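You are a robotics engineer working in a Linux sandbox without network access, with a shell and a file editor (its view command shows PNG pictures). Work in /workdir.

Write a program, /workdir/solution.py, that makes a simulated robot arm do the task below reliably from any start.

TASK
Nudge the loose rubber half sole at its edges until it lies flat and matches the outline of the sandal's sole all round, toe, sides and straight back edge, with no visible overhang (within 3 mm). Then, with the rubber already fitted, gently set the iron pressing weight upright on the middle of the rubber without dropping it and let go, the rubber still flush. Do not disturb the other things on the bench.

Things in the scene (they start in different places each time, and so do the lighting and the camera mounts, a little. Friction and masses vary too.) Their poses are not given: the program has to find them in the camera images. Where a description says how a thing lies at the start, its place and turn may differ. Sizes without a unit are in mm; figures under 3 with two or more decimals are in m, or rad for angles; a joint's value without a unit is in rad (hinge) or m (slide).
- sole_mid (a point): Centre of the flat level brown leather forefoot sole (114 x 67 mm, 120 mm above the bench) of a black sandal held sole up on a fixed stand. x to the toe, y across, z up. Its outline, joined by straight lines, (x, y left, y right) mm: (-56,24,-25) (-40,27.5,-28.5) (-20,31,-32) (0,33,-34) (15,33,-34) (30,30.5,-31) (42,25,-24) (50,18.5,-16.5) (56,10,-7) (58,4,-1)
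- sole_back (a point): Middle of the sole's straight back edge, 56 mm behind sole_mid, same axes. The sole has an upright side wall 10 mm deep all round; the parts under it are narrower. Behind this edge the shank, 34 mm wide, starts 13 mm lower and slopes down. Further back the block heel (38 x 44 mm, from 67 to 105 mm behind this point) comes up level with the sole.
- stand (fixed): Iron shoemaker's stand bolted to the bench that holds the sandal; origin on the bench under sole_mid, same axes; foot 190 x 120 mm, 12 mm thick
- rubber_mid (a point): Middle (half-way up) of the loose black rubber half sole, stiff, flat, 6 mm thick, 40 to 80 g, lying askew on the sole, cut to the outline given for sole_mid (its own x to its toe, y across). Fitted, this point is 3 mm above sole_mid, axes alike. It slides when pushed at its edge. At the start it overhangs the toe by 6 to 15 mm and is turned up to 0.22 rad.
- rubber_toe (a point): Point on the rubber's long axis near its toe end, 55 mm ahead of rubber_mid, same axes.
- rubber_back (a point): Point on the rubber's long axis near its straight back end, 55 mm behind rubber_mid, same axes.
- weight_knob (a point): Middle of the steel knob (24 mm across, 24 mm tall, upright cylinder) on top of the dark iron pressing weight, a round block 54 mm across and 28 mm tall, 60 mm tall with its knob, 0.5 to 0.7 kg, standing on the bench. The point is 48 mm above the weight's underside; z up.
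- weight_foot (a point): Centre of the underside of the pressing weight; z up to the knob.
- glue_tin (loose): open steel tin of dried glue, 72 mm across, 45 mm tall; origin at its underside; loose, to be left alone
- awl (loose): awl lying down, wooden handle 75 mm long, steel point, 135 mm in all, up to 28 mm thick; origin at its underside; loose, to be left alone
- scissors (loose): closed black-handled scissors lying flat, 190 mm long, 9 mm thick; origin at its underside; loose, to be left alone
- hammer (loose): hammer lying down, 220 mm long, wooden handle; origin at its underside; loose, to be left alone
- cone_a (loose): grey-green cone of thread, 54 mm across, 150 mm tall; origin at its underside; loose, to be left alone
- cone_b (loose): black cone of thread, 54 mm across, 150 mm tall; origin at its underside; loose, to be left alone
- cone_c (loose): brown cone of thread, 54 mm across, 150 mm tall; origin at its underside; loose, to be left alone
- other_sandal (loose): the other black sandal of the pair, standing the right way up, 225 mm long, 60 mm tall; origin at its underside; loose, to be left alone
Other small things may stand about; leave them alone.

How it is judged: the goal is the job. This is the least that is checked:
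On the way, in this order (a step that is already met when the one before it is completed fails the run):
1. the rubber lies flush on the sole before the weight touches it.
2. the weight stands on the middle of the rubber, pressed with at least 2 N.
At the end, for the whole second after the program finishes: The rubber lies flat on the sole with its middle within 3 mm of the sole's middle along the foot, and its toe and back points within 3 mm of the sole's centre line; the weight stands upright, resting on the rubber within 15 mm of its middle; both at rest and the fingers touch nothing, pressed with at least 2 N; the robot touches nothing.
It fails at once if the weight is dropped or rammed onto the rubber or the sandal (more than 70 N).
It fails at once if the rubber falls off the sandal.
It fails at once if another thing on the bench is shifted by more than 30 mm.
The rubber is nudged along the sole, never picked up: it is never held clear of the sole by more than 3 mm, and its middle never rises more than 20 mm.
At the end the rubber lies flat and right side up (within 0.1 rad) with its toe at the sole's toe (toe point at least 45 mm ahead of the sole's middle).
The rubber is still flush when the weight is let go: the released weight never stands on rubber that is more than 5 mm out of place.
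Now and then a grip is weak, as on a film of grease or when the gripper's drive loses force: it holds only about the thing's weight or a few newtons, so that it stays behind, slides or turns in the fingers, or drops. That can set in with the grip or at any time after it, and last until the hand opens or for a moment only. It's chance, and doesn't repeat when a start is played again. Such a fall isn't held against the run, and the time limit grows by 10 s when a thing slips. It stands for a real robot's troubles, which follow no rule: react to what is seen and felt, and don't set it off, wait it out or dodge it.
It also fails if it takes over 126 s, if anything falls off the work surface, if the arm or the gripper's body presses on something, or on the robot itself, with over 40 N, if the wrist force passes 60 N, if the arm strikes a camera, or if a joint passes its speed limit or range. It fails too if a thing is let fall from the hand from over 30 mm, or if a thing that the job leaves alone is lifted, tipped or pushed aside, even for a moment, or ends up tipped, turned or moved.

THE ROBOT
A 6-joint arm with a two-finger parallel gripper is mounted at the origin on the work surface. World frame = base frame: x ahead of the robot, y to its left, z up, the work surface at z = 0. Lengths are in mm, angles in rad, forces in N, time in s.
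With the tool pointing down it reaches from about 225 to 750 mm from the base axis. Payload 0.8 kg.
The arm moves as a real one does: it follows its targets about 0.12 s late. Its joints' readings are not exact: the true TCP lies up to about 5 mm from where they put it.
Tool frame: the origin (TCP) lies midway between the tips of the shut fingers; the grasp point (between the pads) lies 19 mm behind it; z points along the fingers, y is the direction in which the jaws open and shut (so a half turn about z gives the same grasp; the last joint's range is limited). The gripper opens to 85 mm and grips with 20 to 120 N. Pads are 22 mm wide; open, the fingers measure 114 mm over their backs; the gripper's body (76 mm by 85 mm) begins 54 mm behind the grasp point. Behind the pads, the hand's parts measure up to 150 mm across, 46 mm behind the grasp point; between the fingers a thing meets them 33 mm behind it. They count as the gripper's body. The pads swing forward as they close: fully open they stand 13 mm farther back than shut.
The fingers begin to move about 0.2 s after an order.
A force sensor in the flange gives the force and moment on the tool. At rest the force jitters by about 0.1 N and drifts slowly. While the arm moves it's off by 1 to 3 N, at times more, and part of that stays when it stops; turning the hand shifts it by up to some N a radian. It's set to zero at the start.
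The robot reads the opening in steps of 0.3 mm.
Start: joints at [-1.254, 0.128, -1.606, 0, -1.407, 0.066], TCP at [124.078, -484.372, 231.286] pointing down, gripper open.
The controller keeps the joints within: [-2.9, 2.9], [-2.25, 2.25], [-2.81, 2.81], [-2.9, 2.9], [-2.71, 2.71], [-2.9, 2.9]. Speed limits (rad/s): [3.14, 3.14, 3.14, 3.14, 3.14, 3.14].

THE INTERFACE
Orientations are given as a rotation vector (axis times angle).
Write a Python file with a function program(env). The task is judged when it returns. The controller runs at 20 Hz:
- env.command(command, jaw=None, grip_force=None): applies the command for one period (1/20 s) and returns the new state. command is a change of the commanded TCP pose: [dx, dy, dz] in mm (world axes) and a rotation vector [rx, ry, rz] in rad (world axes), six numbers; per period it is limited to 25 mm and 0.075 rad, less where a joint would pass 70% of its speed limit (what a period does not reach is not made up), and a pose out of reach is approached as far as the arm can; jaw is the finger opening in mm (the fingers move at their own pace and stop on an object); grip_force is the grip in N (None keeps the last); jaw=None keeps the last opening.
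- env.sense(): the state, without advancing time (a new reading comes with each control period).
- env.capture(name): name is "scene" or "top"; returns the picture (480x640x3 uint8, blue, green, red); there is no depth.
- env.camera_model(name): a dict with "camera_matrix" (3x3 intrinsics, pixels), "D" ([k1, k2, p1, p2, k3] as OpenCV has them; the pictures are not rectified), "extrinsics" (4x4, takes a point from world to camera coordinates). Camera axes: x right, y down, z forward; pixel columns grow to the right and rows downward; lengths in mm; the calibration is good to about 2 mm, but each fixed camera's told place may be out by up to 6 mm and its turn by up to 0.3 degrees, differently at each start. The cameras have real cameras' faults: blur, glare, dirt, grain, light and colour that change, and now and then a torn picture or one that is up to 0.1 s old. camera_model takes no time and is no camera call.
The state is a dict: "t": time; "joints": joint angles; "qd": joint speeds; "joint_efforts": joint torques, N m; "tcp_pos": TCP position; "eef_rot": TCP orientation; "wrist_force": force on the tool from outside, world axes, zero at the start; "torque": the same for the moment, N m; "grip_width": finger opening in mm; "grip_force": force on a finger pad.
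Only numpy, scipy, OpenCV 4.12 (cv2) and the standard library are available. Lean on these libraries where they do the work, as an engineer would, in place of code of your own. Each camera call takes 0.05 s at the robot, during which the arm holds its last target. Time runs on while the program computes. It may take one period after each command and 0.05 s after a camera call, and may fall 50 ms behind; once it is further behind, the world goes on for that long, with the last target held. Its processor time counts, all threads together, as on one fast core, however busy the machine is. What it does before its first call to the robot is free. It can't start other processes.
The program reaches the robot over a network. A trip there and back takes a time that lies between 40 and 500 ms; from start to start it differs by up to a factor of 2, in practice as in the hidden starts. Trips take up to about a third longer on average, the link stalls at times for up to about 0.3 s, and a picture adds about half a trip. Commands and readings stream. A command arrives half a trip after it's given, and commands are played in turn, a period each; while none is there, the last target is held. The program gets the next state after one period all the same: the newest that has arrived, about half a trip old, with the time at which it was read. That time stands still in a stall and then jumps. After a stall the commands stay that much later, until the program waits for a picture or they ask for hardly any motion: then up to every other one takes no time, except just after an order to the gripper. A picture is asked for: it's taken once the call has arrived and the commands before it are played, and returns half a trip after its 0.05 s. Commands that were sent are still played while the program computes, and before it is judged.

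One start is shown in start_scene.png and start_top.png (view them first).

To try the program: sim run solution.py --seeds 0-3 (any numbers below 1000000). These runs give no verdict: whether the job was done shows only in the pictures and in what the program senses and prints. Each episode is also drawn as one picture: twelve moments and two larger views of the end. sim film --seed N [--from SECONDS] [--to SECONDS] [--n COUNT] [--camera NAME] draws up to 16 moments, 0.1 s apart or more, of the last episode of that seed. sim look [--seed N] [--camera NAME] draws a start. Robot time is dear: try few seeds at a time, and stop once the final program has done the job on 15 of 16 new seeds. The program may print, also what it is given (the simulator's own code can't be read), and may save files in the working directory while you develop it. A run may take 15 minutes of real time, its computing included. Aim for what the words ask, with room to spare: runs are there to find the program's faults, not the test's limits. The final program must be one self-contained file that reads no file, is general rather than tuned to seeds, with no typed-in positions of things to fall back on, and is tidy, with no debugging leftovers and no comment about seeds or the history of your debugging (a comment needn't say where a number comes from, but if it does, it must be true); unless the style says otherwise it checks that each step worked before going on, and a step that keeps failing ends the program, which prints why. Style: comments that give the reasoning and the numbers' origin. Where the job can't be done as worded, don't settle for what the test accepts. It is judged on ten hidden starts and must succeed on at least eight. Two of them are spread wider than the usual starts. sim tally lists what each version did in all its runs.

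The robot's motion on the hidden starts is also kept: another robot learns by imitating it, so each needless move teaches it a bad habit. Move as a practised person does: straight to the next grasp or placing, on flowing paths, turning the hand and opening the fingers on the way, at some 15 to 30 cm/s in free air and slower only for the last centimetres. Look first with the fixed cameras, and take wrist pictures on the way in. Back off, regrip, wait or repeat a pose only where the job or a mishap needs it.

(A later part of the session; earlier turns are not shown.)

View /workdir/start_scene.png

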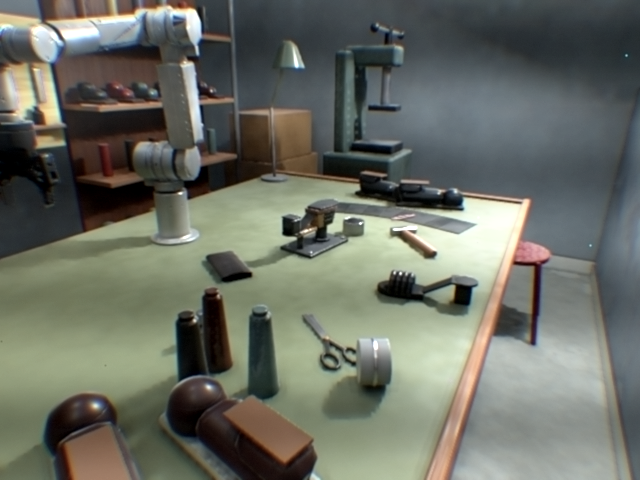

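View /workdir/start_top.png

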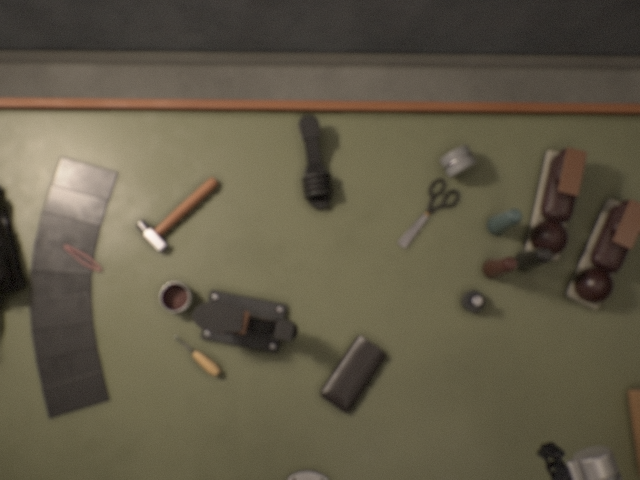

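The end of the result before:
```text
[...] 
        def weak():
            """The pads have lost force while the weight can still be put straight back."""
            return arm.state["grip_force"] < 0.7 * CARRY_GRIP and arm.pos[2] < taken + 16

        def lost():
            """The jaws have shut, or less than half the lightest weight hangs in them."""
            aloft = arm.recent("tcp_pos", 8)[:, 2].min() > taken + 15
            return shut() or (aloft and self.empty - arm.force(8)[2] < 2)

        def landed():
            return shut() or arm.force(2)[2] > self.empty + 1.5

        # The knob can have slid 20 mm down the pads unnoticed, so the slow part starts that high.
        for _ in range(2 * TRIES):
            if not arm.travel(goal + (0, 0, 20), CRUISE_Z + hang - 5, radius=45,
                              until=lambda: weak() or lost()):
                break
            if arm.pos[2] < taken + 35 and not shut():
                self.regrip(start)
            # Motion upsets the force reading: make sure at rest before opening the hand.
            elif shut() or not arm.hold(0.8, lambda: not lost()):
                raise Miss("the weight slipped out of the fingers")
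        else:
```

```bash
cd /workdir && cat -n solution.py | sed -n 1,500p
```

```bash
cd /workdir && cat -n solution.py | sed -n 500,1000p
```

```text
     1	"""Fit a loose rubber half sole to a sandal's sole, then stand the pressing weight on it.
     2	
     3	The top camera finds the sandal, the rubber and the weight, but it places them only to several
     4	millimetres. The accuracy comes from the sole's own side wall: a pad that reaches down past the
     5	rubber pushes the rubber's edge until the wall stops it, and there the two are flush.
     6	
     7	  1. Pinch the back end: swings it in, and tells where the sole really is.
     8	  2. Close on the toe's shoulders and slide them back against the wall.
     9	  3. Pinch the back end again: lying forward, the tapered rubber still had play in step 1.
    10	  4. Check the fit in a picture, take the weight by its knob and set it down by feel.
    11	
    12	Lengths are in mm, angles in rad, forces in N and times in s.
    13	"""
    14	from collections import deque
    15	
    16	import cv2
    17	import numpy as np
    18	from scipy.optimize import least_squares
    19	from scipy.spatial import cKDTree
    20	from scipy.spatial.transform import Rotation
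    21	
    22	# ------------------------------------------------------------------ the things
    23	# From the task sheet, in the sole's frame (x to the toe, y to its left).
    24	STATIONS = np.array([(-56, 24, -25), (-40, 27.5, -28.5), (-20, 31, -32), (0, 33, -34),
    25	                     (15, 33, -34), (30, 30.5, -31), (42, 25, -24), (50, 18.5, -16.5),
    26	                     (56, 10, -7), (58, 4, -1)])
    27	OUTLINE = np.vstack([STATIONS[:, [0, 2]], STATIONS[::-1, [0, 1]]])
    28	BACK_X = -56.0
    29	HEEL = np.array([(-123, -22), (-123, 22), (-150, 22), (-161, 10), (-161, -10), (-150, -22)])
    30	WALL_Z, SOLE_Z, RUBBER_Z = 110.0, 120.0, 126.0
    31	KNOB_R, KNOB_TOP, BLOCK_R, BLOCK_TOP = 12.0, 60.0, 27.0, 28.0
    32	# Measured in rectified top pictures: the stand's foot is centred 35 mm behind sole_mid, its
    33	# bolts lie 80 mm along and 45 mm across from that centre, and the arm's base flange looks
    34	# 79.5 mm in radius (the value at which picture and touch agree on average).
    35	FOOT_X = -35.0
    36	BOLTS = [(FOOT_X + x, y) for x in (-80, 80) for y in (-45, 45)]
    37	FLANGE_R = 79.5
    38	
    39	# ------------------------------------------------------------------ the robot
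    40	PERIOD = 0.05
    41	REACH = (225.0, 750.0)
    42	OPEN, PAD_HALF = 85.0, 11.0
    43	FAST, NEAR = 280.0, 70.0    # mm/s in free air and over the last centimetres
    44	ACCEL = 700.0               # mm/s^2; under 0.5 N of inertia on the weight
    45	TIP_Z = 111.0               # pad tips: on the 10 mm wall even if the arm is 5 mm high
    46	HOP_Z = 142.0               # pad tips when passing over the rubber
    47	CRUISE_Z = 175.0            # lowest point of hand or load in transit; the cones are 150 tall
    48	GRASP_Z = 37.0              # pad tips at the knob: 9 mm over the block, covering the knob
    49	KNOB_JAW = 56.0             # 16 mm to spare each side of the knob
    50	EMPTY_JAW = 19.0            # the gripped knob reads 22 mm; under this it is gone
    51	NUDGE_GRIP, CARRY_GRIP = 20.0, 60.0
    52	FLUSH = 2.4                 # the job's 3 mm, less the picture's error
    53	TRIES = 3
    54	
    55	
    56	class Failure(Exception):
    57	    """A step that cannot be made to work; the message says why."""
    58	
    59	
    60	class Miss(Exception):
    61	    """A step that went wrong once and may be tried again."""
    62	
    63	
    64	def rot2(angle):
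    65	    c, s = np.cos(angle), np.sin(angle)
    66	    return np.array([[c, -s], [s, c]])
    67	
    68	
    69	def wrap(angle):
    70	    return (angle + np.pi) % (2 * np.pi) - np.pi
    71	
    72	
    73	def place(pose, points):
    74	    """Points given in the frame pose = (x, y, yaw), expressed in that frame's parent."""
    75	    return np.asarray(points, float) @ rot2(pose[2]).T + pose[:2]
    76	
    77	
    78	def box(x0, x1, half):
    79	    return np.array([(x0, -half), (x1, -half), (x1, half), (x0, half)], float)
    80	
    81	
    82	def disc(centre, radius, n=12):
    83	    a = np.arange(n) * 2 * np.pi / n
    84	    return np.asarray(centre, float) + radius * np.c_[np.cos(a), np.sin(a)]
    85	
    86	
    87	def prism(points, *heights):
    88	    return np.vstack([np.c_[points, np.broadcast_to(z, len(points))] for z in heights])
    89	
    90	
    91	def rim(polygon, n=10):
    92	    """Points all along a polygon's edges."""
    93	    return np.linspace(polygon, np.roll(polygon, -1, 0), n, endpoint=False).reshape(-1, 2)
    94	
    95	
    96	def width_at(x):
    97	    return np.interp(x, STATIONS[:, 0], STATIONS[:, 1] - STATIONS[:, 2])
    98	
    99	
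   100	def middle_at(x):
   101	    return np.interp(x, STATIONS[:, 0], STATIONS[:, 1:].mean(1))
   102	
   103	
   104	def station_of(width, front):
   105	    """The x at which the outline has this width, on its front or its rear taper."""
   106	    x = STATIONS[:3:-1, 0] if front else STATIONS[:4, 0]
   107	    return np.interp(width, width_at(x), x)
   108	
   109	
   110	def misfit(rubber):
   111	    """The worst of: the rubber's shift along the sole, and its toe's and back's shift across."""
   112	    return max(abs(rubber[0]), *np.abs(place(rubber, [(55, 0), (-55, 0)])[:, 1]))
   113	
   114	
   115	# ------------------------------------------------------------------ vision
   116	class Camera:
   117	    def __init__(self, model):
   118	        self.K, self.D = np.asarray(model["camera_matrix"]), np.asarray(model["D"])
   119	        E = np.asarray(model["extrinsics"])
   120	        self.R, self.t = E[:3, :3], E[:3, 3]
   121	
   122	    def project(self, points):
   123	        """World points to pixels; this lens has radial distortion only."""
   124	        p = np.asarray(points, float) @ self.R.T + self.t
   125	        n = p[..., :2] / p[..., 2:]
   126	        r2 = (n * n).sum(-1, keepdims=True)
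   127	        n = n * (1 + r2 * (self.D[0] + r2 * (self.D[1] + r2 * self.D[4])))
   128	        return n * self.K[[0, 1], [0, 1]] + self.K[:2, 2]
   129	
   130	
   131	class Plan:
   132	    """The picture resampled onto a level plane, as a map with x and y as row and column."""
   133	    ORIGIN, SIZE = (0.0, -700.0), (880, 1400)
   134	
   135	    def __init__(self, camera, picture, z, cell):
   136	        axes = [o + np.arange(0, n, cell) for o, n in zip(self.ORIGIN, self.SIZE)]
   137	        self.xy = np.stack(np.meshgrid(*axes, indexing="ij"), -1)
   138	        pixels = camera.project(np.dstack([self.xy, np.full(self.xy.shape[:2], z)]))
   139	        self.image = cv2.remap(cv2.GaussianBlur(picture, (0, 0), 1.0), pixels.astype(np.float32),
   140	                               None, cv2.INTER_LINEAR, borderMode=cv2.BORDER_REPLICATE)
   141	        self.cell = cell
   142	        radius = np.hypot(self.xy[..., 0], self.xy[..., 1])
   143	        in_view = ((pixels > 12) & (pixels < np.array(picture.shape[1::-1]) - 12)).all(-1)
   144	        self.searched = in_view & (radius > REACH[0]) & (radius < REACH[1] + 30)
   145	
   146	    def against_bench(self):
   147	        """Log ratios to the bench nearby: of greenness, of blueness and of brightness."""
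   148	        b, g, r = cv2.split(np.log(cv2.GaussianBlur(self.image, (0, 0), 0.8) + 8))
   149	        ratios = []
   150	        for layer, gain in ((g - 0.6 * r - 0.4 * b, 400), (b - r, 200), (g - np.median(g), 80)):
   151	            # Most of any 400 mm square is bare bench, so a median that wide finds its colour.
   152	            as_bytes = np.clip(128 + gain * layer, 0, 255).astype(np.uint8)
   153	            bench = cv2.medianBlur(as_bytes, 2 * int(200 / self.cell) + 1)
   154	            ratios.append(layer - (bench.astype(np.float32) - 128) / gain)
   155	        return ratios
   156	
   157	    def peaks(self, score, count, apart):
   158	        """The best few separate maxima of score within the arm's reach, as map indices."""
   159	        size = 2 * int(apart / self.cell) + 1
   160	        tops = (score == cv2.dilate(score, np.ones((size, size), np.uint8))) & self.searched
   161	        return [tuple(i) for i in np.argwhere(tops)[np.argsort(-score[tops])[:count]]]
   162	
   163	
   164	class Patch:
   165	    """Fits flat-coloured convex solids to a cut-out of the picture.
   166	
   167	    A pixel is 2.3 mm and the blur is wider still, so single edges are too coarse for a 3 mm
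   168	    job; a blurred drawing compared with all the pixels at once is not. The solids' colours
   169	    are solved for, as the light changes from start to start.
   170	    """
   171	    SMOOTH = 0.8    # px, applied against grain
   172	    BLUR = 1.75     # px, the top camera's blur together with that smoothing
   173	    SHADING = 5.0   # px; anything smoother than this is taken for lighting and removed
   174	    # Brightness and two hues; hue counts for more because shadows change it less.
   175	    CHANNELS = np.array([[0.33, 0.33, 0.33], [-0.8, 2.0, -1.2], [-1.2, 0, 1.2]], np.float32).T
   176	
   177	    def __init__(self, camera, picture, solids, margin, channels=CHANNELS):
   178	        self.camera = camera
   179	        pixels = camera.project(np.vstack([s for layer in solids for s in layer]))
   180	        self.low = np.maximum(pixels.min(0) - margin, 0).astype(int)
   181	        high = np.minimum(pixels.max(0) + margin, picture.shape[1::-1]).astype(int)
   182	        image = picture[self.low[1]:high[1], self.low[0]:high[0]]
   183	        image = cv2.GaussianBlur(image * (100 / image.mean()), (0, 0), self.SMOOTH)
   184	        self.shape = image.shape[:2]
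   185	        self.target = self.detail(image @ channels)
   186	        self.weight = np.ones((len(self.target), 1), np.float32)
   187	        self.prior, self.trust = 0.0, 0.02      # the colours expected, and how firmly
   188	
   189	    def detail(self, image):
   190	        shading = cv2.GaussianBlur(image, (0, 0), self.SHADING).reshape(image.shape)
   191	        return (image - shading).reshape(-1, image.shape[2])
   192	
   193	    def cover(self, solid):
   194	        """Share of each pixel that the solid covers, smooth in the solid's position."""
   195	        hull = cv2.convexHull((self.camera.project(solid) - self.low).astype(np.float32))[:, 0]
   196	        edge = np.roll(hull, -1, 0) - hull
   197	        normal = edge[:, ::-1] * np.float32([1, -1]) / np.hypot(*edge.T)[:, None]
   198	        x0, y0 = np.maximum(hull.min(0) - 1, 0).astype(int)
   199	        x1, y1 = np.minimum(hull.max(0) + 2, self.shape[::-1]).astype(int)
   200	        cover = np.zeros(self.shape, np.float32)
   201	        if x1 > x0 and y1 > y0:
   202	            across = normal[:, :1] * np.arange(x0, x1, dtype=np.float32)
   203	            down = normal[:, 1:] * np.arange(y0, y1, dtype=np.float32)
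   204	            down -= (normal * hull).sum(1)[:, None]
   205	            outside = (down[:, :, None] + across[:, None, :]).max(0)
   206	            cover[y0:y1, x0:x1] = np.clip(0.5 - outside, 0, 1)
   207	        return cover
   208	
   209	    def compare(self, solids):
   210	        """Residual and colours (relative to the bench) for layers listed from the bottom up."""
   211	        free, seen = 1.0, []
   212	        for layer in solids[::-1]:
   213	            cover = np.max([self.cover(s) for s in layer], 0)
   214	            seen.insert(0, cover * free)
   215	            free = free * (1 - cover)
   216	        basis = self.detail(cv2.GaussianBlur(np.dstack(seen), (0, 0), self.BLUR))
   217	        weighted = basis * self.weight ** 2
   218	        colours = np.linalg.solve(weighted.T @ basis + self.trust * np.eye(len(seen)),
   219	                                  weighted.T @ self.target + self.trust * self.prior)
   220	        return self.target - basis @ colours.astype(np.float32), colours
   221	
   222	    def explained(self, solids):
   223	        """Share of the cut-out's detail that the drawing accounts for."""
   224	        return 1 - float((self.compare(solids)[0] ** 2).sum() / (self.target ** 2).sum())
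   225	
   226	    def fit(self, draw, guess, steps, rounds=3):
   227	        """Least squares over draw's parameters, down-weighting shadow edges and neighbours."""
   228	        guess, steps = np.asarray(guess, float), np.asarray(steps, float)
   229	
   230	        def residual(p):
   231	            return (self.compare(draw(guess + p * steps))[0] * self.weight).ravel().astype(float)
   232	
   233	        def jacobian(p):
   234	            here = residual(p)
   235	            return np.stack([residual(p + d) - here for d in np.eye(len(p))], 1)
   236	
   237	        p = np.zeros(len(guess))
   238	        for _ in range(rounds):
   239	            # MINPACK scales its first step by the start value, so that must not be tiny.
   240	            start = p + 10
   241	            p = least_squares(lambda q: residual(q - 10), start, lambda q: jacobian(q - 10),
   242	                              method="lm", max_nfev=4).x - 10
   243	            miss = (self.compare(draw(guess + p * steps))[0] ** 2).sum(1).reshape(self.shape)
   244	            miss = cv2.GaussianBlur(miss, (0, 0), 1.5).reshape(-1, 1)
   245	            self.weight = 1 / np.sqrt(1 + miss / (3 * np.median(miss) + 1e-6))
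   246	        return guess + p * steps
   247	
   248	
   249	def sandal_solids(sole, rubber):
   250	    """The stand, sandal and rubber in layers of one colour; rubber is relative to sole."""
   251	    def solid(points, *heights):
   252	        return prism(place(sole, points), *heights)
   253	
   254	    foot = box(FOOT_X - 95, FOOT_X + 95, 60)
   255	    return [
   256	        # The foot's own shadow, on whichever sides it falls, would otherwise pull the fit.
   257	        *[[solid(foot + shift, 0)] for shift in ((-7, 0), (7, 0), (0, -7), (0, 7))],
   258	        [solid(foot, 0, 12)],
   259	        *[[solid(disc(bolt, 7, 8), 15)] for bolt in BOLTS],
   260	        # The stand's brown arm, the shank and the heel; heights off the sheet are by eye.
   261	        [solid(box(-123, BACK_X, 17), 62)],
   262	        [solid(box(-123, BACK_X, 17), np.array([76, 107, 107, 76])), solid(disc((-148, 0), 23), 72)],
   263	        [solid(HEEL, 76, SOLE_Z)],
   264	        [solid(HEEL, SOLE_Z)],
   265	        [solid(OUTLINE, WALL_Z, SOLE_Z)],
   266	        [solid(OUTLINE, SOLE_Z)],
   267	        [solid(place(rubber, OUTLINE), SOLE_Z, RUBBER_Z)],
   268	    ]
   269	
   270	
   271	def weight_solids(xy, z=0.0):
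   272	    return [[prism(disc(xy, BLOCK_R, 16), z, z + BLOCK_TOP)],
   273	            [prism(disc(xy, KNOB_R), z + KNOB_TOP - 24, z + KNOB_TOP)],
   274	            [prism(disc(xy, KNOB_R), z + KNOB_TOP)]]
   275	
   276	
   277	def fallen_solids(pose):
   278	    """The weight on its side; pose is its knob's middle and the way the knob points."""
   279	    slump = np.arctan2(BLOCK_R - KNOB_R, KNOB_TOP - BLOCK_TOP)  # it rests on rim and knob's end
   280	    tip_over = Rotation.from_euler("ZY", (pose[2], np.pi / 2 + slump))
   281	    middle = (*pose[:2], KNOB_R * (np.cos(slump) + np.sin(slump)))
   282	    block, knob, _ = weight_solids((0, 0), KNOB_R - KNOB_TOP)
   283	    return [[tip_over.apply(part[0]) + middle] for part in (knob, block)]
   284	
   285	
   286	def flange_solids(xy):
   287	    return [[prism(disc(xy, FLANGE_R, 48), 0, 10)], [prism(disc(xy, 52, 24), 10, 60)]]
   288	
   289	
   290	class Eye:
   291	    """The top camera. (The scene camera is coarser here and often cannot see the weight.)"""
   292	
   293	    def __init__(self, env):
   294	        self.env = env
   295	        self.camera = Camera(env.camera_model("top"))
   296	        self.picture = self.first = self.sole = self.colours = None
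   297	
   298	    def look(self, count=1):
   299	        """Averaging a few pictures cuts the grain."""
   300	        self.picture = np.mean([self.env.capture("top") for _ in range(count)], 0, np.float32)
   301	
   302	    def anchor(self):
   303	        """Shift the camera so that the arm's base flange appears at the origin.
   304	
   305	        The told mount can put things over 10 mm out, more than the open jaws have to spare.
   306	        """
   307	        if self.camera.project((FLANGE_R - 15, 0, 10))[1] > self.picture.shape[0]:
   308	            return
   309	        hue = (self.picture + 5) / (self.picture.mean(2, keepdims=True) + 5)    # shadow-free
   310	        patch = Patch(self.camera, hue, flange_solids((0, 0)), 12)
   311	        xy = patch.fit(flange_solids, (0, 0), (0.4, 0.4))
   312	        if patch.explained(flange_solids(xy)) > 0.25 and np.hypot(*xy) < 20:
   313	            self.camera.t = self.camera.t + self.camera.R[:, :2] @ xy
   314	
   315	    def find_sandal(self):
   316	        """Find the sole's pose (x, y, yaw); returns a first estimate of the rubber's on it."""
   317	        plan = Plan(self.camera, self.picture, 12.0, 5.0)
   318	        green = plan.against_bench()[0]
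   319	        things = np.clip(green / np.percentile(green, 6), 0, 1).astype(np.float32)
   320	        grid = np.stack(np.meshgrid(*[np.arange(-27, 28) * plan.cell] * 2, indexing="ij"), -1)
   321	        yaws = np.arange(0, np.pi, np.pi / 24)
   322	        scores = []
   323	        for yaw in yaws:
   324	            # The foot is a 190 x 120 block with bare bench along both long sides.
   325	            along, across = np.abs(grid @ rot2(yaw)).transpose(2, 0, 1)
   326	            inside = (along < 95) & (across < 60)
   327	            beside = (along < 115) & (across < 80) & (across > 30) & ~inside
   328	            kernel = inside / inside.sum() - beside / beside.sum()
   329	            scores.append(cv2.filter2D(things, -1, kernel.astype(np.float32)))
   330	        scores = np.array(scores)
   331	
   332	        typical = np.array([10.0, 0, 0])    # the middle of the told range of overhangs
   333	        trials = []
   334	        for i in plan.peaks(scores.max(0), 4, 60):
   335	            for turn in (0, np.pi):
   336	                yaw = yaws[scores[:, i[0], i[1]].argmax()] + turn
   337	                sole = np.r_[plan.xy[i] - rot2(yaw) @ (FOOT_X, 0), yaw]
   338	                patch = Patch(self.camera, self.picture, sandal_solids(sole, typical), 10)
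   339	                sole = patch.fit(lambda p: sandal_solids(p, typical), sole, (1, 1, 0.01), 1)
   340	                trials.append((patch.explained(sandal_solids(sole, typical)), sole, patch))
   341	            # Other things on the bench scored up to about 0.3, the sandal from about 0.4.
   342	            if max(t[0] for t in trials) > 0.5:
   343	                break
   344	        _, sole, patch = max(trials, key=lambda t: t[0])
   345	        p = patch.fit(lambda p: sandal_solids(p[:3], p[3:]), np.r_[sole, typical],
   346	                      (0.4, 0.4, 0.004, 0.4, 0.4, 0.008))
   347	        if patch.explained(sandal_solids(p[:3], p[3:])) < 0.28:
   348	            raise Miss("the sandal is not in the picture")
   349	        self.sole, self.colours, self.first = p[:3], None, self.picture
   350	        return p[3:]
   351	
   352	    def find_rubber(self, guess=(0, 0, 0), doubt=1.5):
   353	        """The rubber's pose on the sole, from the brown that it leaves bare.
   354	
   355	        The black rubber's own outline is easily confused with shadows. So the picture is
   356	        reduced to the one mix of colours in which both the rubber's grey and the bench's green
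   357	        vanish, in light and in shade alike. doubt (mm) is how far off the guess is likely to be.
   358	        """
   359	        def colour(points, z):
   360	            col, row = self.camera.project(prism(place(self.sole, points), z)).round().astype(int).T
   361	            return np.median(cv2.blur(self.picture, (3, 3))[row, col], 0)
   362	
   363	        def draw(rubber):
   364	            return sandal_solids(self.sole, rubber)[-7:]    # from the stand's arm upwards
   365	
   366	        grey = colour(np.vstack([disc((5, 0), r) for r in (5, 10, 15)]), RUBBER_Z)
   367	        brown = np.cross(grey, colour(rim(box(-150, 100, 85)), 0))
   368	        area = prism(place(self.sole, OUTLINE * (1.15, 1.25)), WALL_Z, RUBBER_Z)
   369	        patch = Patch(self.camera, self.picture, [[area]], 6, brown[:, None] / np.linalg.norm(brown))
   370	        patch.weight = patch.cover(area).reshape(-1, 1)
   371	        if self.colours is not None:
   372	            # Once the sole is covered its brown cannot be measured: keep the first picture's.
   373	            patch.prior, patch.trust = self.colours, np.array([[1, 1, 1, 1, 1, 300, 1]], float).T
   374	
   375	        def miss(rubber):
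   376	            return (patch.compare(draw(rubber))[0] * patch.weight).ravel().astype(float)
   377	
   378	        # Smoothed grain is shared by some 8 pixels, so they count as one against the guess.
   379	        grain = 1.48 * np.median(np.abs(miss(guess))[patch.weight[:, 0] > 0.99]) * np.sqrt(8)
   380	        per_mm = np.array([1, 1, 0.02])     # 0.02 rad moves the rubber's ends by about 1 mm
   381	        # Offset by 10, the relative difference step is a steady 0.4 mm.
   382	        q = least_squares(lambda q: np.r_[miss(guess + (q - 10) * per_mm), (q - 10) * grain / doubt],
   383	                          np.full(3, 10.0), diff_step=0.04, max_nfev=15, ftol=1e-4).x
   384	        rubber = guess + (q - 10) * per_mm
   385	        if misfit(rubber) > 35:
   386	            raise Failure("the rubber is not on the sole")
   387	        if self.colours is None:
   388	            self.colours = patch.compare(draw(rubber))[1]
   389	        return rubber
   390	
   391	    def find_weight(self, z=0.0):
   392	        """Where the weight stands upright on the bench (z = 0) or on the rubber, or None.
   393	
   394	        It shows as a bright knob on a dark round block.
   395	        """
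   396	        def draw(xy):
   397	            return weight_solids(xy, z)
   398	
   399	        plan = Plan(self.camera, self.picture, z + KNOB_TOP, 3.0)
   400	        if z > 0:
   401	            plan.searched = np.linalg.norm(plan.xy - self.sole[:2], axis=2) < 55
   402	        light = np.log(plan.image.mean(2) + 8)
   403	        spots = cv2.GaussianBlur(light, (0, 0), 2.0) - cv2.GaussianBlur(light, (0, 0), 5.0)
   404	        bolts = self.camera.project(prism(place(self.sole, BOLTS), 15))
   405	        trials = []
   406	        for i in plan.peaks(spots, 30, 15):
   407	            xy = plan.xy[i]
   408	            if np.hypot(*(bolts - self.camera.project((*xy, z + KNOB_TOP))).T).min() < 4:
   409	                continue
   410	            patch = Patch(self.camera, self.picture, draw(xy), 5)
   411	            block, _, knob = patch.compare(draw(xy))[1][:, 0]
   412	            if (block < 0 or z > 0) and knob > block + 20:
   413	                trials.append((patch.explained(draw(xy)), xy, patch))
   414	        # On the bench other spots scored under 0.5 and the weight over 0.7; on the rubber,
   415	        # where the block hardly shows, about 0.2 and 0.5.
   416	        score, xy, patch = max(trials, key=lambda t: t[0], default=(0, None, None))
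   417	        return np.r_[patch.fit(draw, xy, (0.4, 0.4)), z] if score > (0.35 if z > 0 else 0.53) else None
   418	
   419	    def find_fallen_weight(self):
   420	        """The pose of the weight lying on its side, a dark thing that was not there at first."""
   421	        plans = [Plan(self.camera, p, BLOCK_R, 4.0) for p in (self.picture, self.first)]
   422	        light = np.log(plans[0].image.mean(2) + 8) - np.log(plans[1].image.mean(2) + 8)
   423	        spots = cv2.GaussianBlur(light, (0, 0), 12) - cv2.GaussianBlur(light, (0, 0), 4)
   424	        # Its knob is dull from the side and easily mistaken for its shadow, so go mostly by hue.
   425	        hue = (self.picture + 5) / (self.picture.mean(2, keepdims=True) + 5) ** 0.8
   426	        trials = []
   427	        for i in plans[0].peaks(spots, 4, 30):
   428	            xy = plans[0].xy[i]
   429	            for yaw in np.arange(8) * np.pi / 4:
   430	                patch = Patch(self.camera, hue, weight_solids(xy), 14)
   431	                pose = patch.fit(fallen_solids, np.r_[xy + rot2(yaw) @ (25, 0), yaw], (1, 1, 0.04), 2)
   432	                trials.append((patch.explained(fallen_solids(pose)), pose))
   433	        score, pose = max(trials, key=lambda t: t[0])
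   434	        if score < 0.28:
   435	            raise Failure("the dropped weight cannot be found")
   436	        return pose
   437	
   438	    def neighbours(self, xy, solids):
   439	        """Points near xy, relative to it, where something other than these solids stands."""
   440	        plan = Plan(self.camera, self.picture, 0.0, 4.0)
   441	        green, blue, light = plan.against_bench()
   442	        # Off the bench's hue, or darker than a shadow; the opening removes grain.
   443	        taken = (green < 0.6 * np.percentile(green, 6)) | (blue > 0.16) | (light < -0.95)
   444	        taken = cv2.morphologyEx(taken.astype(np.uint8), cv2.MORPH_OPEN, np.ones((4, 4), np.uint8))
   445	        points = plan.xy[taken > 0]
   446	        points = points[np.hypot(*(points - xy).T) < 130]
   447	        own = cv2.convexHull(self.camera.project(np.vstack(sum(solids, []))).astype(np.float32))
   448	        pixels = self.camera.project(prism(points, 0))
   449	        other = np.array([cv2.pointPolygonTest(own, tuple(p), True) < -4 for p in pixels], bool)
   450	        sandal = place(self.sole, np.vstack([rim(OUTLINE, 3), rim(HEEL, 6)]))
   451	        return np.vstack([points[other], sandal]) - xy
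   452	
   453	    def hidden(self, tcp, yaw, spots=()):
   454	        """Would the arm hide the sole, or the bench around and between the spots?
   455	
   456	        The arm's sizes are generous guesses.
   457	        """
   458	        def outline(solid):
   459	            return cv2.convexHull(self.camera.project(solid).astype(np.float32))
   460	
   461	        xy, z = tcp[:2], tcp[2]
   462	        arm = [prism(place((*xy, yaw), box(-20, 20, 70)), z + 40, z + 110),
   463	               prism(disc(xy, 45), z + 70, z + 350),
   464	               np.vstack([prism(disc(xy, 55), z + 330), prism(disc(0.3 * xy, 65), 550, 720)])]
   465	        areas = [prism(place(self.sole, OUTLINE * 1.15), SOLE_Z)]
   466	        if spots:
   467	            areas.append(prism(np.vstack([disc(spot, 150) for spot in spots]), 0))
   468	        return any(cv2.intersectConvexConvex(outline(a), outline(b))[0] > 0
   469	                   for a in areas for b in arm)
   470	
   471	
   472	# ------------------------------------------------------------------ motion
   473	def pointing_down(yaw, lean=0.0):
   474	    """Tool x at azimuth yaw, the jaws across it; lean tips the wrist towards tool -x."""
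   475	    return Rotation.from_euler("ZYX", (yaw, -lean, np.pi))
   476	
   477	
   478	def standback(opening):
   479	    """How far the pad tips stand behind the TCP: an arc that gives the told 13 mm when open."""
   480	    return 13.0 * (opening / OPEN) ** 2.4
   481	
   482	
   483	def hand_room(points, yaw, lean=0.0):
   484	    """Distance from the hand, seen from above, to the nearest of the points around it."""
   485	    # The linkages, about 140 mm across with the jaws part open, and the body. Leaning shifts
   486	    # them by their height above the knob, some 60 mm, times the angle.
   487	    shape = np.vstack([rim(box(-20, 20, 70), 6), disc((0, 0), 42, 24), disc((0, 0), 28, 16)])
   488	    return cKDTree(points).query(place((0, 0, yaw), shape - (60 * lean, 0)))[0].min()
   489	
   490	
   491	def smoothstep(u):
   492	    u = np.clip(u, 0, 1)
   493	    return u * u * (3 - 2 * u)
   494	
   495	
   496	class Arm:
   497	    """Streams poses. Readings trail commands by about half a second, so moves are planned
   498	    whole and slow down wherever contact is due. The arm gives about 1 mm per 3 N, which makes
   499	    the overshoot harmless at those speeds."""
   500
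```

```text
   500	
   501	    def __init__(self, env):
   502	        self.env = env
   503	        self.state = env.sense()
   504	        self.pos = np.array(self.state["tcp_pos"], float)
   505	        self.rot = Rotation.from_rotvec(self.state["eef_rot"])
   506	        self.jaw, self.grip = OPEN, NUDGE_GRIP
   507	        self.history = deque([self.state], 12)
   508	        # The last joint's angle plus the hand's yaw, less the arm's azimuth, is constant.
   509	        self.wrist_zero = self.state["joints"][5] + self.yaw - self.state["joints"][0]
   510	
   511	    @property
   512	    def yaw(self):
   513	        return self.rot.as_euler("ZYX")[0]
   514	
   515	    def wrist_angle(self, xy, yaw):
   516	        return wrap(self.wrist_zero + np.arctan2(xy[1], xy[0]) - yaw)
   517	
   518	    def turn_needed(self, xy, yaw):
   519	        """How far the hand turns to have this yaw at xy; infinite if the wrist cannot."""
   520	        carried = self.wrist_angle(self.pos, self.yaw) + wrap(
   521	            np.arctan2(xy[1], xy[0]) - np.arctan2(self.pos[1], self.pos[0]))
   522	        turn = wrap(yaw - self.yaw)
   523	        return abs(turn) if abs(carried - turn) < 2.7 else np.inf
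   524	
   525	    def tick(self, pos=None, rot=None, jaw=None):
   526	        pos = self.pos if pos is None else np.asarray(pos, float)
   527	        rot = self.rot if rot is None else rot
   528	        self.jaw = self.jaw if jaw is None else float(jaw)
   529	        step = np.r_[pos - self.pos, (rot * self.rot.inv()).as_rotvec()]
   530	        self.state = self.env.command(step, self.jaw, self.grip)
   531	        self.pos, self.rot = pos, rot
   532	        if self.state["t"] > self.history[-1]["t"]:     # a stalled link repeats its reading
   533	            self.history.append(self.state)
   534	
   535	    def hold(self, seconds, until=None):
   536	        for _ in range(round(seconds / PERIOD)):
   537	            self.tick()
   538	            if until and until():
   539	                return True
   540	        return False
   541	
   542	    def recent(self, key, n=3):
   543	        return np.array([s[key] for s in list(self.history)[-n:]])
   544	
   545	    def force(self, n=3):
   546	        return self.recent("wrist_force", n).mean(0)
   547	
   548	    def bumped(self):
   549	        """The fingers have come down on something. A reading from a pinch just ended, which
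   550	        can show as much force, does not count."""
   551	        return self.force(2)[2] > 15 and self.state["grip_width"] > self.jaw - 5
   552	
   553	    def gripping(self):
   554	        """The jaws have come to rest against something, with force on the pads."""
   555	        return self.recent("grip_force").min() > 12 and np.ptp(self.recent("grip_width")) < 0.5
   556	
   557	    def glide(self, legs, rot=None, jaw=None, until=None, careful=0.0):
   558	        """Follow legs of (point, speed, corner radius) in one flowing move.
   559	
   560	        The hand turns and the jaws move along the leg that travels farthest sideways.
   561	        Returns True if until() cut the move short, which brakes along the path.
   562	        """
   563	        corners = np.array([self.pos] + [leg[0] for leg in legs], float)
   564	        spans = np.diff(corners, axis=0)
   565	        lengths = np.maximum(np.linalg.norm(spans, axis=1), 1e-6)
   566	        along = np.r_[0, np.cumsum(lengths)]
   567	        s = np.linspace(0, along[-1], max(int(along[-1] * 2), 8))
   568	        path = np.stack([np.interp(s, along, c) for c in corners.T], 1)
   569	        limit = np.array([leg[1] for leg in legs], float)[np.searchsorted(along[1:-1], s)]
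   570	        for i in range(1, len(legs)):
   571	            # Replace the corner by a parabola and take it within the acceleration limit.
   572	            r = min(legs[i - 1][2], *(lengths[k] * (0.9 if k in (0, len(legs) - 1) else 0.5)
   573	                                      for k in (i - 1, i)))
   574	            bend = spans[i] / lengths[i] - spans[i - 1] / lengths[i - 1]
   575	            if r > 0:
   576	                depth = np.maximum(r - np.abs(s - along[i]), 0)
   577	                path += np.outer(depth ** 2 / (4 * r), bend)
   578	                cap = np.sqrt(2 * r * ACCEL / max(np.linalg.norm(bend), 1e-6))
   579	                limit[depth > 0] = np.minimum(limit[depth > 0], cap)
   580	
   581	        rot0, jaw0 = self.rot, self.jaw
   582	        turn = np.zeros(3) if rot is None else (rot * rot0.inv()).as_rotvec()
   583	        main = np.hypot(spans[:, 0], spans[:, 1]).argmax()
   584	        share = (s - along[main]) / lengths[main]
   585	        turning = (share >= 0) & (share <= 1)
   586	        # A smoothstep peaks at 1.5 times its mean rate; hold that under 1.3 rad/s (limit 1.5).
   587	        limit[turning] = np.minimum(limit[turning],
   588	                                    1.3 * lengths[main] / (1.5 * np.linalg.norm(turn) + 1e-6))
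   589	        limit[s > s[-1] - careful] = np.minimum(limit[s > s[-1] - careful], NEAR)
   590	        limit[[0, -1]] = 0
   591	        ramp = 2 * ACCEL * s
   592	        speed = np.sqrt(np.maximum(np.minimum(
   593	            np.minimum.accumulate(limit ** 2 - ramp) + ramp,
   594	            np.minimum.accumulate((limit ** 2 + ramp)[::-1])[::-1] - ramp), 0))
   595	        times = np.r_[0, np.cumsum(2 * np.diff(s) / (speed[1:] + speed[:-1]))]
   596	
   597	        t, rate, stopped = 0.0, 1.0, False
   598	        while t < times[-1] and rate > 0:
   599	            t += PERIOD * rate
   600	            u = smoothstep(np.interp(t, times, share))
   601	            self.tick([np.interp(t, times, c) for c in path.T],
   602	                      Rotation.from_rotvec(turn * u) * rot0,
   603	                      None if jaw is None else jaw0 + (jaw - jaw0) * u)
   604	            stopped = stopped or bool(until and until())
   605	            if stopped:
   606	                rate -= 2 * ACCEL * PERIOD / max(np.interp(t, times, speed), 1)
   607	        return stopped
   608	
   609	    def travel(self, goal, height, rot=None, jaw=None, radius=60.0, until=None):
   610	        """Up to height, across, and down onto goal, slowly over the last 20 mm."""
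   611	        legs = []
   612	        if self.pos[2] < height - 5:
   613	            legs.append(((*self.pos[:2], height), FAST, radius))
   614	        legs.append(((*goal[:2], max(height, goal[2])), FAST, radius))
   615	        if goal[2] < height - 1:
   616	            legs.append((goal, FAST, 0))
   617	        return self.glide(legs, rot, jaw, until, careful=20.0 if goal[2] < height - 1 else 0.0)
   618	
   619	
   620	# ------------------------------------------------------------------ the job
   621	class Job:
   622	    def __init__(self, env):
   623	        self.arm, self.eye = Arm(env), Eye(env)
   624	        self.offset = np.zeros(2)   # from where the camera puts things to where the arm feels them
   625	        self.felt = False
   626	        self.weight = self.neighbours = None
   627	        self.empty = 0.0            # upward wrist force with nothing in the hand
   628	
   629	    # -------- the sole's frame, as the arm knows it
   630	    def at(self, x, y, z):
   631	        return np.r_[place(self.eye.sole, (x, y)) + self.offset, z]
   632	
   633	    def local(self, point):
   634	        return (point[:2] - self.eye.sole[:2] - self.offset) @ rot2(self.eye.sole[2])
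   635	
   636	    def axis(self, i):
   637	        return np.r_[rot2(self.eye.sole[2])[:, i], 0]
   638	
   639	    # -------- fitting the rubber
   640	    def straddle(self, x, y, jaw=OPEN, tip_z=TIP_Z):
   641	        """Bring the pads down at (x, y) of the sole, the jaws across it."""
   642	        arm = self.arm
   643	        goal = self.at(x, y, tip_z - standback(jaw))
   644	        yaw = min(self.eye.sole[2] + np.array([0, np.pi]), key=lambda a: arm.turn_needed(goal, a))
   645	        nearby = np.hypot(*self.local(arm.pos)) < 110
   646	        height = (HOP_Z if nearby else CRUISE_Z) - standback(jaw)
   647	        # The corners are done before the tips are down at the rubber's level.
   648	        if arm.travel(goal, height, pointing_down(yaw), jaw, radius=14 if nearby else 40,
   649	                      until=arm.bumped):
   650	            raise Miss("a finger landed on the sandal")
   651	
   652	    def between(self, rubber, keep):
   653	        """The y that gives the open jaws most room around sole and rubber where keep(x)."""
   654	        points = np.vstack([rim(OUTLINE), place(rubber, rim(OUTLINE))])
   655	        y = points[keep(points[:, 0]), 1]
   656	        return (y.min() + y.max()) / 2
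   657	
   658	    def pinch(self, y, width, ahead=0.0):
   659	        """Close gently on an expected width, meanwhile moving onto the line y and `ahead` along
   660	        the sole. Returns the width at which the jaws stop."""
   661	        arm = self.arm
   662	        start, jaw0, tightest = arm.pos, arm.jaw, width - 14
   663	        shift = ahead * self.axis(0) + (y - self.local(start)[1]) * self.axis(1)
   664	        give = np.zeros(3)
   665	        for i in range(1, 70):
   666	            jaw = max(jaw0 - 45 * PERIOD * i, tightest)     # each pad comes in at 22 mm/s
   667	            if arm.state["grip_force"] > 2 and jaw < width:
   668	                # The fixed sole pulls the hand to its middle: follow rather than resist.
   669	                give += 0.1 * np.dot(arm.state["tcp_pos"] - arm.pos, self.axis(1)) * self.axis(1)
   670	            # Rise as the pads swing down, or they would drag the rubber's overhang down too.
   671	            rise = standback(jaw0) - standback(max(jaw, width))
   672	            done = min((jaw0 - jaw) / (jaw0 - width), 1)
   673	            arm.tick(start + shift * done + give + (0, 0, rise), jaw=jaw)
   674	            # A weak or slipping grip builds no force, but its jaws come to rest all the same.
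   675	            widths = arm.recent("grip_width", 7)
   676	            at_rest = jaw == tightest and widths.max() < jaw0 - 10 and np.ptp(widths) < 0.5
   677	            if at_rest or (jaw < width and arm.gripping()):
   678	                return widths[-1]
   679	        raise Miss("the jaws do not close")
   680	
   681	    def let_go(self, jaw=OPEN, pos=None):
   682	        """Open, and stay for the 0.2 s that the fingers take to begin."""
   683	        self.arm.tick(pos, jaw=jaw)
   684	        self.arm.hold(0.15)
   685	        self.arm.grip = NUDGE_GRIP
   686	
   687	    def pinch_back_end(self, edge):
   688	        """Pinch the rear taper, where the pads' front edges touch, and learn the sole's place."""
   689	        arm = self.arm
   690	        width = self.pinch(middle_at(edge), width_at(edge))
   691	        if not width_at(BACK_X) - 2 < width < width_at(0) + 2:
   692	            raise Miss(f"the jaws closed to {width:.0f} mm on the sole's back end")
   693	        x, y = self.local(arm.state["tcp_pos"])
   694	        # The taper turns the width into a position; under load the width reads 1 mm small.
   695	        touched = station_of(width + 1.0, front=False)
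   696	        # That is about twice as exact as the picture, but only for a firm pinch.
   697	        fresh = arm.gripping() and not self.felt
   698	        along = 0.8 * np.clip(x + PAD_HALF - touched, -12, 12) if fresh else 0.0
   699	        self.offset += rot2(self.eye.sole[2]) @ (along, y - middle_at(touched))
   700	        self.felt = True
   701	        self.let_go()
   702	
   703	    def swing_back_end_in(self, rubber):
   704	        """Returns the pose to expect of the rubber afterwards."""
   705	        corner = place(rubber, OUTLINE[[0, -1]])[:, 0].max()
   706	        edge = np.clip(corner + 10, -38, -22)
   707	        self.straddle(edge - PAD_HALF, self.between(rubber, lambda x: x < edge + 5))
   708	        self.pinch_back_end(edge)
   709	        # Pushed 35 mm behind its middle, a plate this size turns about a point 30 mm ahead of
   710	        # it; the pad's corner does not slip, so the turn also works the rubber forward.
   711	        pivot_y = place(rubber, (30, 0))[1]
   712	        yaw = pivot_y / 65
   713	        return np.array([rubber[0] + 20 * abs(yaw - rubber[2]), pivot_y - 30 * yaw, yaw])
   714	
   715	    def push_to_wall(self, distance, direction, free):
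   716	        """Slide along the sole by about distance and on until its wall is felt; then ease off.
   717	
   718	        free is the wrist force with nothing touched. The rubber takes under 1 N to slide and
   719	        the sensor strays by up to 3 N, so 5 N is the wall.
   720	        """
   721	        arm = self.arm
   722	
   723	        def walled():
   724	            under_way = arm.state["grip_force"] < 10    # not a reading from the pinch before
   725	            return under_way and np.dot(free - arm.force(2), direction) > 5
   726	
   727	        start = arm.pos
   728	        legs = [(start + direction * max(distance, 0.5), 25, 0),
   729	                (start + direction * (max(distance, 0) + 10), 5, 0)]
   730	        if not (arm.glide(legs, until=walled) or arm.hold(0.6, walled)):
   731	            raise Miss("the sole's wall was not felt")
   732	        # Unloaded first, the pads do not rake the rubber as they leave.
   733	        pressed = np.dot(arm.pos - arm.state["tcp_pos"], direction)
   734	        arm.glide([(arm.pos - direction * (pressed + 2), 40, 0)])
   735	
   736	    def seat_toe(self, rubber):
   737	        """Centre the toe between the pads' rear edges, then slide it back to the wall.
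   738	
   739	        Centring comes first because one pad alone would push an off-centre toe too far. The
   740	        shoulders' 27 degree stretch is used: there a pad's edge does not slip.
   741	        """
   742	        arm = self.arm
   743	        shoulder = 35.0
   744	        # Turning the toe in works the rubber back by about half the sideways travel. The pads
   745	        # aim for where the shoulders will end up, and carry the rubber forward as they close
   746	        # if it would otherwise use up its overhang.
   747	        overhang = max(rubber[0], 0) - 0.5 * abs(place(rubber, (shoulder, 0))[1])
   748	        ahead = np.clip(3 - overhang, 0, 6)
   749	        edge = overhang + shoulder
   750	        self.straddle(edge + PAD_HALF, self.between(rubber, lambda x: x > edge - 5))
   751	        free = arm.force(6)
   752	        gap = self.pinch(middle_at(shoulder), width_at(shoulder), ahead)
   753	        # Pinched, rubber and fingers give about 3 mm. Opening a little more leaves the pads as
   754	        # mere guides; gripped rubber would drag on the sole hard enough to pass for the wall.
   755	        # If the rubber slid deeper between the pads instead, it lies loose in them already.
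   756	        if arm.state["grip_force"] > 5:
   757	            gap += 3.5
   758	        arm.tick(arm.pos + (0, 0, 0.5), jaw=gap)
   759	        arm.hold(0.1)
   760	        self.push_to_wall(edge + ahead - station_of(gap, front=True), -self.axis(0), free)
   761	        self.let_go()
   762	
   763	    def push_forward(self, rubber):
   764	        """Undo an overhang at the back: both pads on the straight edge, astride the shank."""
   765	        x = place(rubber, OUTLINE[[0, -1]])[:, 0].min() - PAD_HALF - 6
   766	        self.straddle(x, middle_at(BACK_X), jaw=38.0, tip_z=TIP_Z + 2)
   767	        self.push_to_wall(BACK_X - PAD_HALF - x, self.axis(0), self.arm.force(6))
   768	
   769	    def fit_rubber(self, rubber):
   770	        if not self.felt or abs(place(rubber, (-45, 0))[1]) > 3:
   771	            rubber = self.swing_back_end_in(rubber)
   772	        if rubber[0] < -1:
   773	            self.push_forward(rubber)
   774	            rubber = np.r_[0, rubber[1:]]
   775	        self.seat_toe(rubber)
   776	        # The rubber is now straight enough for the open jaws to run back along its sides.
   777	        edge = -36.0
   778	        self.arm.glide([(self.at(edge - PAD_HALF, middle_at(edge), TIP_Z - standback(OPEN)), 150, 0)])
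   779	        self.pinch_back_end(edge)
   780	
   781	    # -------- the weight
   782	    def locate_weight(self):
   783	        """Look for the weight standing on the bench; returns whether it is there."""
   784	        self.weight = self.eye.find_weight()
   785	        if self.weight is not None:
   786	            self.neighbours = self.eye.neighbours(self.weight[:2], weight_solids(self.weight[:2]))
   787	        return self.weight is not None
   788	
   789	    def plan_grasp(self):
   790	        """The hand's yaw and lean with room to spare and the least turning."""
   791	        arm = self.arm
   792	        options = []
   793	        for yaw in arm.yaw + np.arange(-18, 18) * np.pi / 18:
   794	            if max(abs(arm.wrist_angle(xy, yaw)) for xy in (self.weight, self.eye.sole)) > 2.6:
   795	                continue
   796	            for lean in (0, -0.25, 0.25):
   797	                # More than 20 mm of room is worth nothing; a radian of turning is worth 3 mm.
   798	                room = min(hand_room(self.neighbours, yaw, lean), 20)
   799	                cost = 3 * arm.turn_needed(self.weight, yaw) + 30 * abs(lean) - room
   800	                options.append((cost, yaw, lean))
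   801	        return min(options)[1:]
   802	
   803	    def step_aside(self, xy, yaw, spots=()):
   804	        """The nearest place to xy, around the base, that leaves the sole and spots in view."""
   805	        for swing in sorted(np.arange(-15, 16) * 0.1, key=abs):
   806	            aside = np.r_[rot2(swing) @ xy, max(CRUISE_Z, self.arm.pos[2])]
   807	            wrist_free = abs(self.arm.wrist_angle(aside, yaw)) < 2.8
   808	            if wrist_free and not self.eye.hidden(aside, yaw, spots):
   809	                return aside
   810	        raise Failure("the arm cannot get out of the camera's way")
   811	
   812	    def check_fit(self):
   813	        """The rubber's pose; a doubtful picture is checked against two more."""
   814	        self.eye.look()
   815	        rubber = self.eye.find_rubber()
   816	        if misfit(rubber) > FLUSH:
   817	            self.eye.look(2)
   818	            rubber = self.eye.find_rubber()
   819	        return rubber
   820	
   821	    def grip_weight(self):
   822	        """Go and grip the knob, checking the fit on the way. Returns the rubber's pose; if that
   823	        is not flush the hand is left open."""
   824	        arm = self.arm
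   825	        yaw, lean = self.plan_grasp()
   826	        rot = pointing_down(yaw, lean)
   827	        # The point 11 mm behind the pads' tips goes on the knob's middle.
   828	        goal = self.weight + (*self.offset, GRASP_Z + 11) + rot.apply((0, 0, 11))
   829	        rubber = None
   830	        if self.eye.hidden(goal, yaw):
   831	            arm.travel(self.step_aside(goal[:2], yaw), CRUISE_Z, rot, KNOB_JAW)
   832	            rubber = self.check_fit()
   833	            if misfit(rubber) > FLUSH:
   834	                return rubber
   835	        arm.grip = CARRY_GRIP
   836	        if arm.travel(goal, max(CRUISE_Z, goal[2] + 60), rot, KNOB_JAW, until=arm.bumped):
   837	            raise Miss("a finger landed on something beside the knob")
   838	        self.empty = arm.force(8)[2]
   839	        self.close_on_knob()
   840	        if rubber is None:
   841	            rubber = self.check_fit()       # while the jaws close
   842	        if misfit(rubber) > FLUSH:
   843	            self.let_go(KNOB_JAW)
   844	        else:
   845	            self.await_grip()
   846	        return rubber
   847	
   848	    def close_on_knob(self):
   849	        self.arm.grip = CARRY_GRIP
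   850	        self.arm.tick(jaw=2 * KNOB_R - 10)      # tight enough for empty jaws to be told apart
   851	
   852	    def await_grip(self):
   853	        arm = self.arm
   854	        if not arm.hold(2.0, arm.gripping) or not EMPTY_JAW < arm.state["grip_width"] < 27:
   855	            raise Miss(f"no firm grip on the knob (jaws at {arm.state['grip_width']:.0f} mm)")
   856	
   857	    def regrip(self, pos):
   858	        """Put the barely lifted weight back, at the hand's earlier position, and grip afresh."""
   859	        arm = self.arm
   860	        print("The grip went weak: gripping again.")
   861	        arm.glide([(pos, 25, 0)], until=lambda: arm.force(2)[2] > self.empty + 8)
   862	        self.let_go(KNOB_JAW)
   863	        arm.glide([(pos, NEAR, 0)])
   864	        arm.hold(1.0, lambda: arm.state["grip_width"] > 30)
   865	        self.close_on_knob()
   866	        self.await_grip()
   867	
   868	    def carry_weight(self):
   869	        """Carry the gripped weight over, set it down by feel and let go."""
   870	        arm = self.arm
   871	        start, taken = arm.pos, arm.state["tcp_pos"][2]
   872	        hang = taken - self.weight[2]       # from the TCP down to the weight's underside
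   873	        goal = self.at(0, 0, RUBBER_Z + hang) + np.r_[arm.rot.apply((0, 0, 11))[:2], 0]
   874	
   875	        def shut():
   876	            return arm.state["grip_width"] < EMPTY_JAW
   877	
   878	        def weak():
   879	            """The pads have lost force while the weight can still be put straight back."""
   880	            return arm.state["grip_force"] < 0.7 * CARRY_GRIP and arm.pos[2] < taken + 16
   881	
   882	        def lost():
   883	            """The jaws have shut, or less than half the lightest weight hangs in them."""
   884	            aloft = arm.recent("tcp_pos", 8)[:, 2].min() > taken + 15
   885	            return shut() or (aloft and self.empty - arm.force(8)[2] < 2)
   886	
   887	        def landed():
   888	            return shut() or arm.force(2)[2] > self.empty + 1.5
   889	
   890	        # The knob can have slid 20 mm down the pads unnoticed, so the slow part starts that high.
   891	        for _ in range(2 * TRIES):
   892	            if not arm.travel(goal + (0, 0, 20), CRUISE_Z + hang - 5, radius=45,
   893	                              until=lambda: weak() or lost()):
   894	                break
   895	            if arm.pos[2] < taken + 35 and not shut():
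   896	                self.regrip(start)
   897	            # Motion upsets the force reading: make sure at rest before opening the hand.
   898	            elif shut() or not arm.hold(0.8, lambda: not lost()):
   899	                raise Miss("the weight slipped out of the fingers")
   900	        else:
   901	            raise Failure("the grip on the weight keeps failing")
   902	        # At 4 N per mm and half a second's delay, 15 mm/s keeps an early landing under 40 N.
   903	        legs = [(goal + (0, 0, 2), 15, 0), (goal - (0, 0, 10), 7, 0)]
   904	        # A weak grip slides down the knob without pressing, but its load has gone all the same.
   905	        if not (arm.glide(legs, until=landed) or arm.hold(0.6, lost)):
   906	            raise Failure("the weight does not meet the rubber")
   907	        if shut():
   908	            raise Miss("the weight slipped out of the fingers")
   909	        self.let_go(KNOB_JAW, np.r_[arm.pos[:2], arm.state["tcp_pos"][2]])
   910	        if not arm.hold(1.5, lambda: arm.state["grip_width"] > 40):
   911	            raise Failure("the jaws do not open")
   912	        arm.glide([(arm.pos + (0, 0, 60), 200, 0)])
   913	
   914	    def stand_weight_up(self):
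   915	        """Right the fallen weight; returns where it should then be.
   916	
   917	        Pinched lightly by the very end of its knob and lifted, it swings down under the
   918	        fingers. From any tilt under about 50 degrees it then settles on its foot.
   919	        """
   920	        arm = self.arm
   921	        pose = self.eye.find_fallen_weight()
   922	        grip, rest = place(pose, [(PAD_HALF + 2, 0), (-25, 0)])
   923	        yaw = min(pose[2] + np.array([0, np.pi]), key=lambda a: arm.turn_needed(grip, a))
   924	        if hand_room(self.eye.neighbours(grip, fallen_solids(pose)), yaw) < 5:
   925	            raise Failure("the dropped weight lies too close to other things to be stood up")
   926	        print("The weight lies on its side: standing it up.")
   927	        # The knob's end is centred 11 mm above the bench; the tips must reach below that.
   928	        if arm.travel(np.r_[grip + self.offset, 6], CRUISE_Z, pointing_down(yaw), 44.0,
   929	                      until=arm.bumped):
   930	            raise Miss("a finger landed on the fallen weight")
   931	        empty = arm.force(8)[2]
   932	        arm.tick(jaw=2 * KNOB_R - 10)
   933	        if arm.hold(2.0, arm.gripping):
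   934	            # Even the least grip force can lock the swing; this much more opening about halves it.
   935	            arm.tick(jaw=arm.state["grip_width"] + 0.45)
   936	            above = np.r_[rest + self.offset, 68]
   937	            arm.glide([((*arm.pos[:2], 50), NEAR, 20), (above, NEAR, 0)])
   938	            arm.glide([(above - (0, 0, 32), 15, 0)], until=lambda: arm.force(2)[2] > empty)
   939	        self.let_go(KNOB_JAW)
   940	        arm.hold(0.5)
   941	        return rest
   942	
   943	    # -------- the whole
   944	    def survey(self):
   945	        for _ in range(TRIES):
   946	            self.eye.look(2)
   947	            try:
   948	                self.eye.anchor()
   949	                rubber = self.eye.find_rubber(self.eye.find_sandal(), doubt=4.0)
   950	                if not self.locate_weight():
   951	                    raise Miss("no upright weight is in the picture")
   952	                return rubber
   953	            except Miss as miss:
   954	                reason = miss
   955	        raise Failure(reason)
   956	
   957	    def recover(self):
   958	        """After a mishap: open, rise clear and look again. Returns the rubber's pose, or None
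   959	        if the weight fell only the last little way and stands where it should."""
   960	        arm = self.arm
   961	        # A weight that was being carried can have come down anywhere along the way.
   962	        spots = [self.weight[:2], arm.state["tcp_pos"][:2]] if arm.grip == CARRY_GRIP else []
   963	        self.let_go(KNOB_JAW if spots else OPEN)
   964	        for _ in range(TRIES):
   965	            arm.travel(self.step_aside(arm.pos[:2], arm.yaw, spots), CRUISE_Z, radius=20)
   966	            arm.hold(0.2)       # the arm trails its target, and a picture may be 0.1 s old
   967	            self.eye.look(2)
   968	            rubber = self.eye.find_rubber()
   969	            if not spots:
   970	                return rubber
   971	            on_rubber = self.eye.find_weight(RUBBER_Z)
   972	            if on_rubber is not None:
   973	                if misfit(rubber) > FLUSH:
   974	                    raise Failure("the weight fell on the rubber and knocked it out of place")
   975	                self.weight, self.neighbours = on_rubber, np.empty((0, 2))
   976	                return None if np.hypot(*(on_rubber[:2] - self.eye.sole[:2])) < 10 else rubber
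   977	            if self.locate_weight():
   978	                return rubber
   979	            spots = [self.stand_weight_up()]
   980	        raise Failure("the dropped weight will not stand up")
   981	
   982	    def run(self):
   983	        rubber = self.survey()
   984	        fits = misses = 0
   985	        while rubber is not None:
   986	            try:
   987	                if misfit(rubber) > FLUSH or not self.felt:
   988	                    fits += 1
   989	                    if fits > TRIES:
   990	                        raise Failure(f"the rubber stays {misfit(rubber):.1f} mm out of place")
   991	                    self.fit_rubber(rubber)
   992	                rubber = self.grip_weight()
   993	                if misfit(rubber) <= FLUSH:
   994	                    print(f"The picture shows the rubber flush to {misfit(rubber):.1f} mm.")
   995	                    self.carry_weight()
   996	                    return
   997	            except Miss as miss:
   998	                misses += 1
   999	                if misses > TRIES:
  1000	                    raise
```

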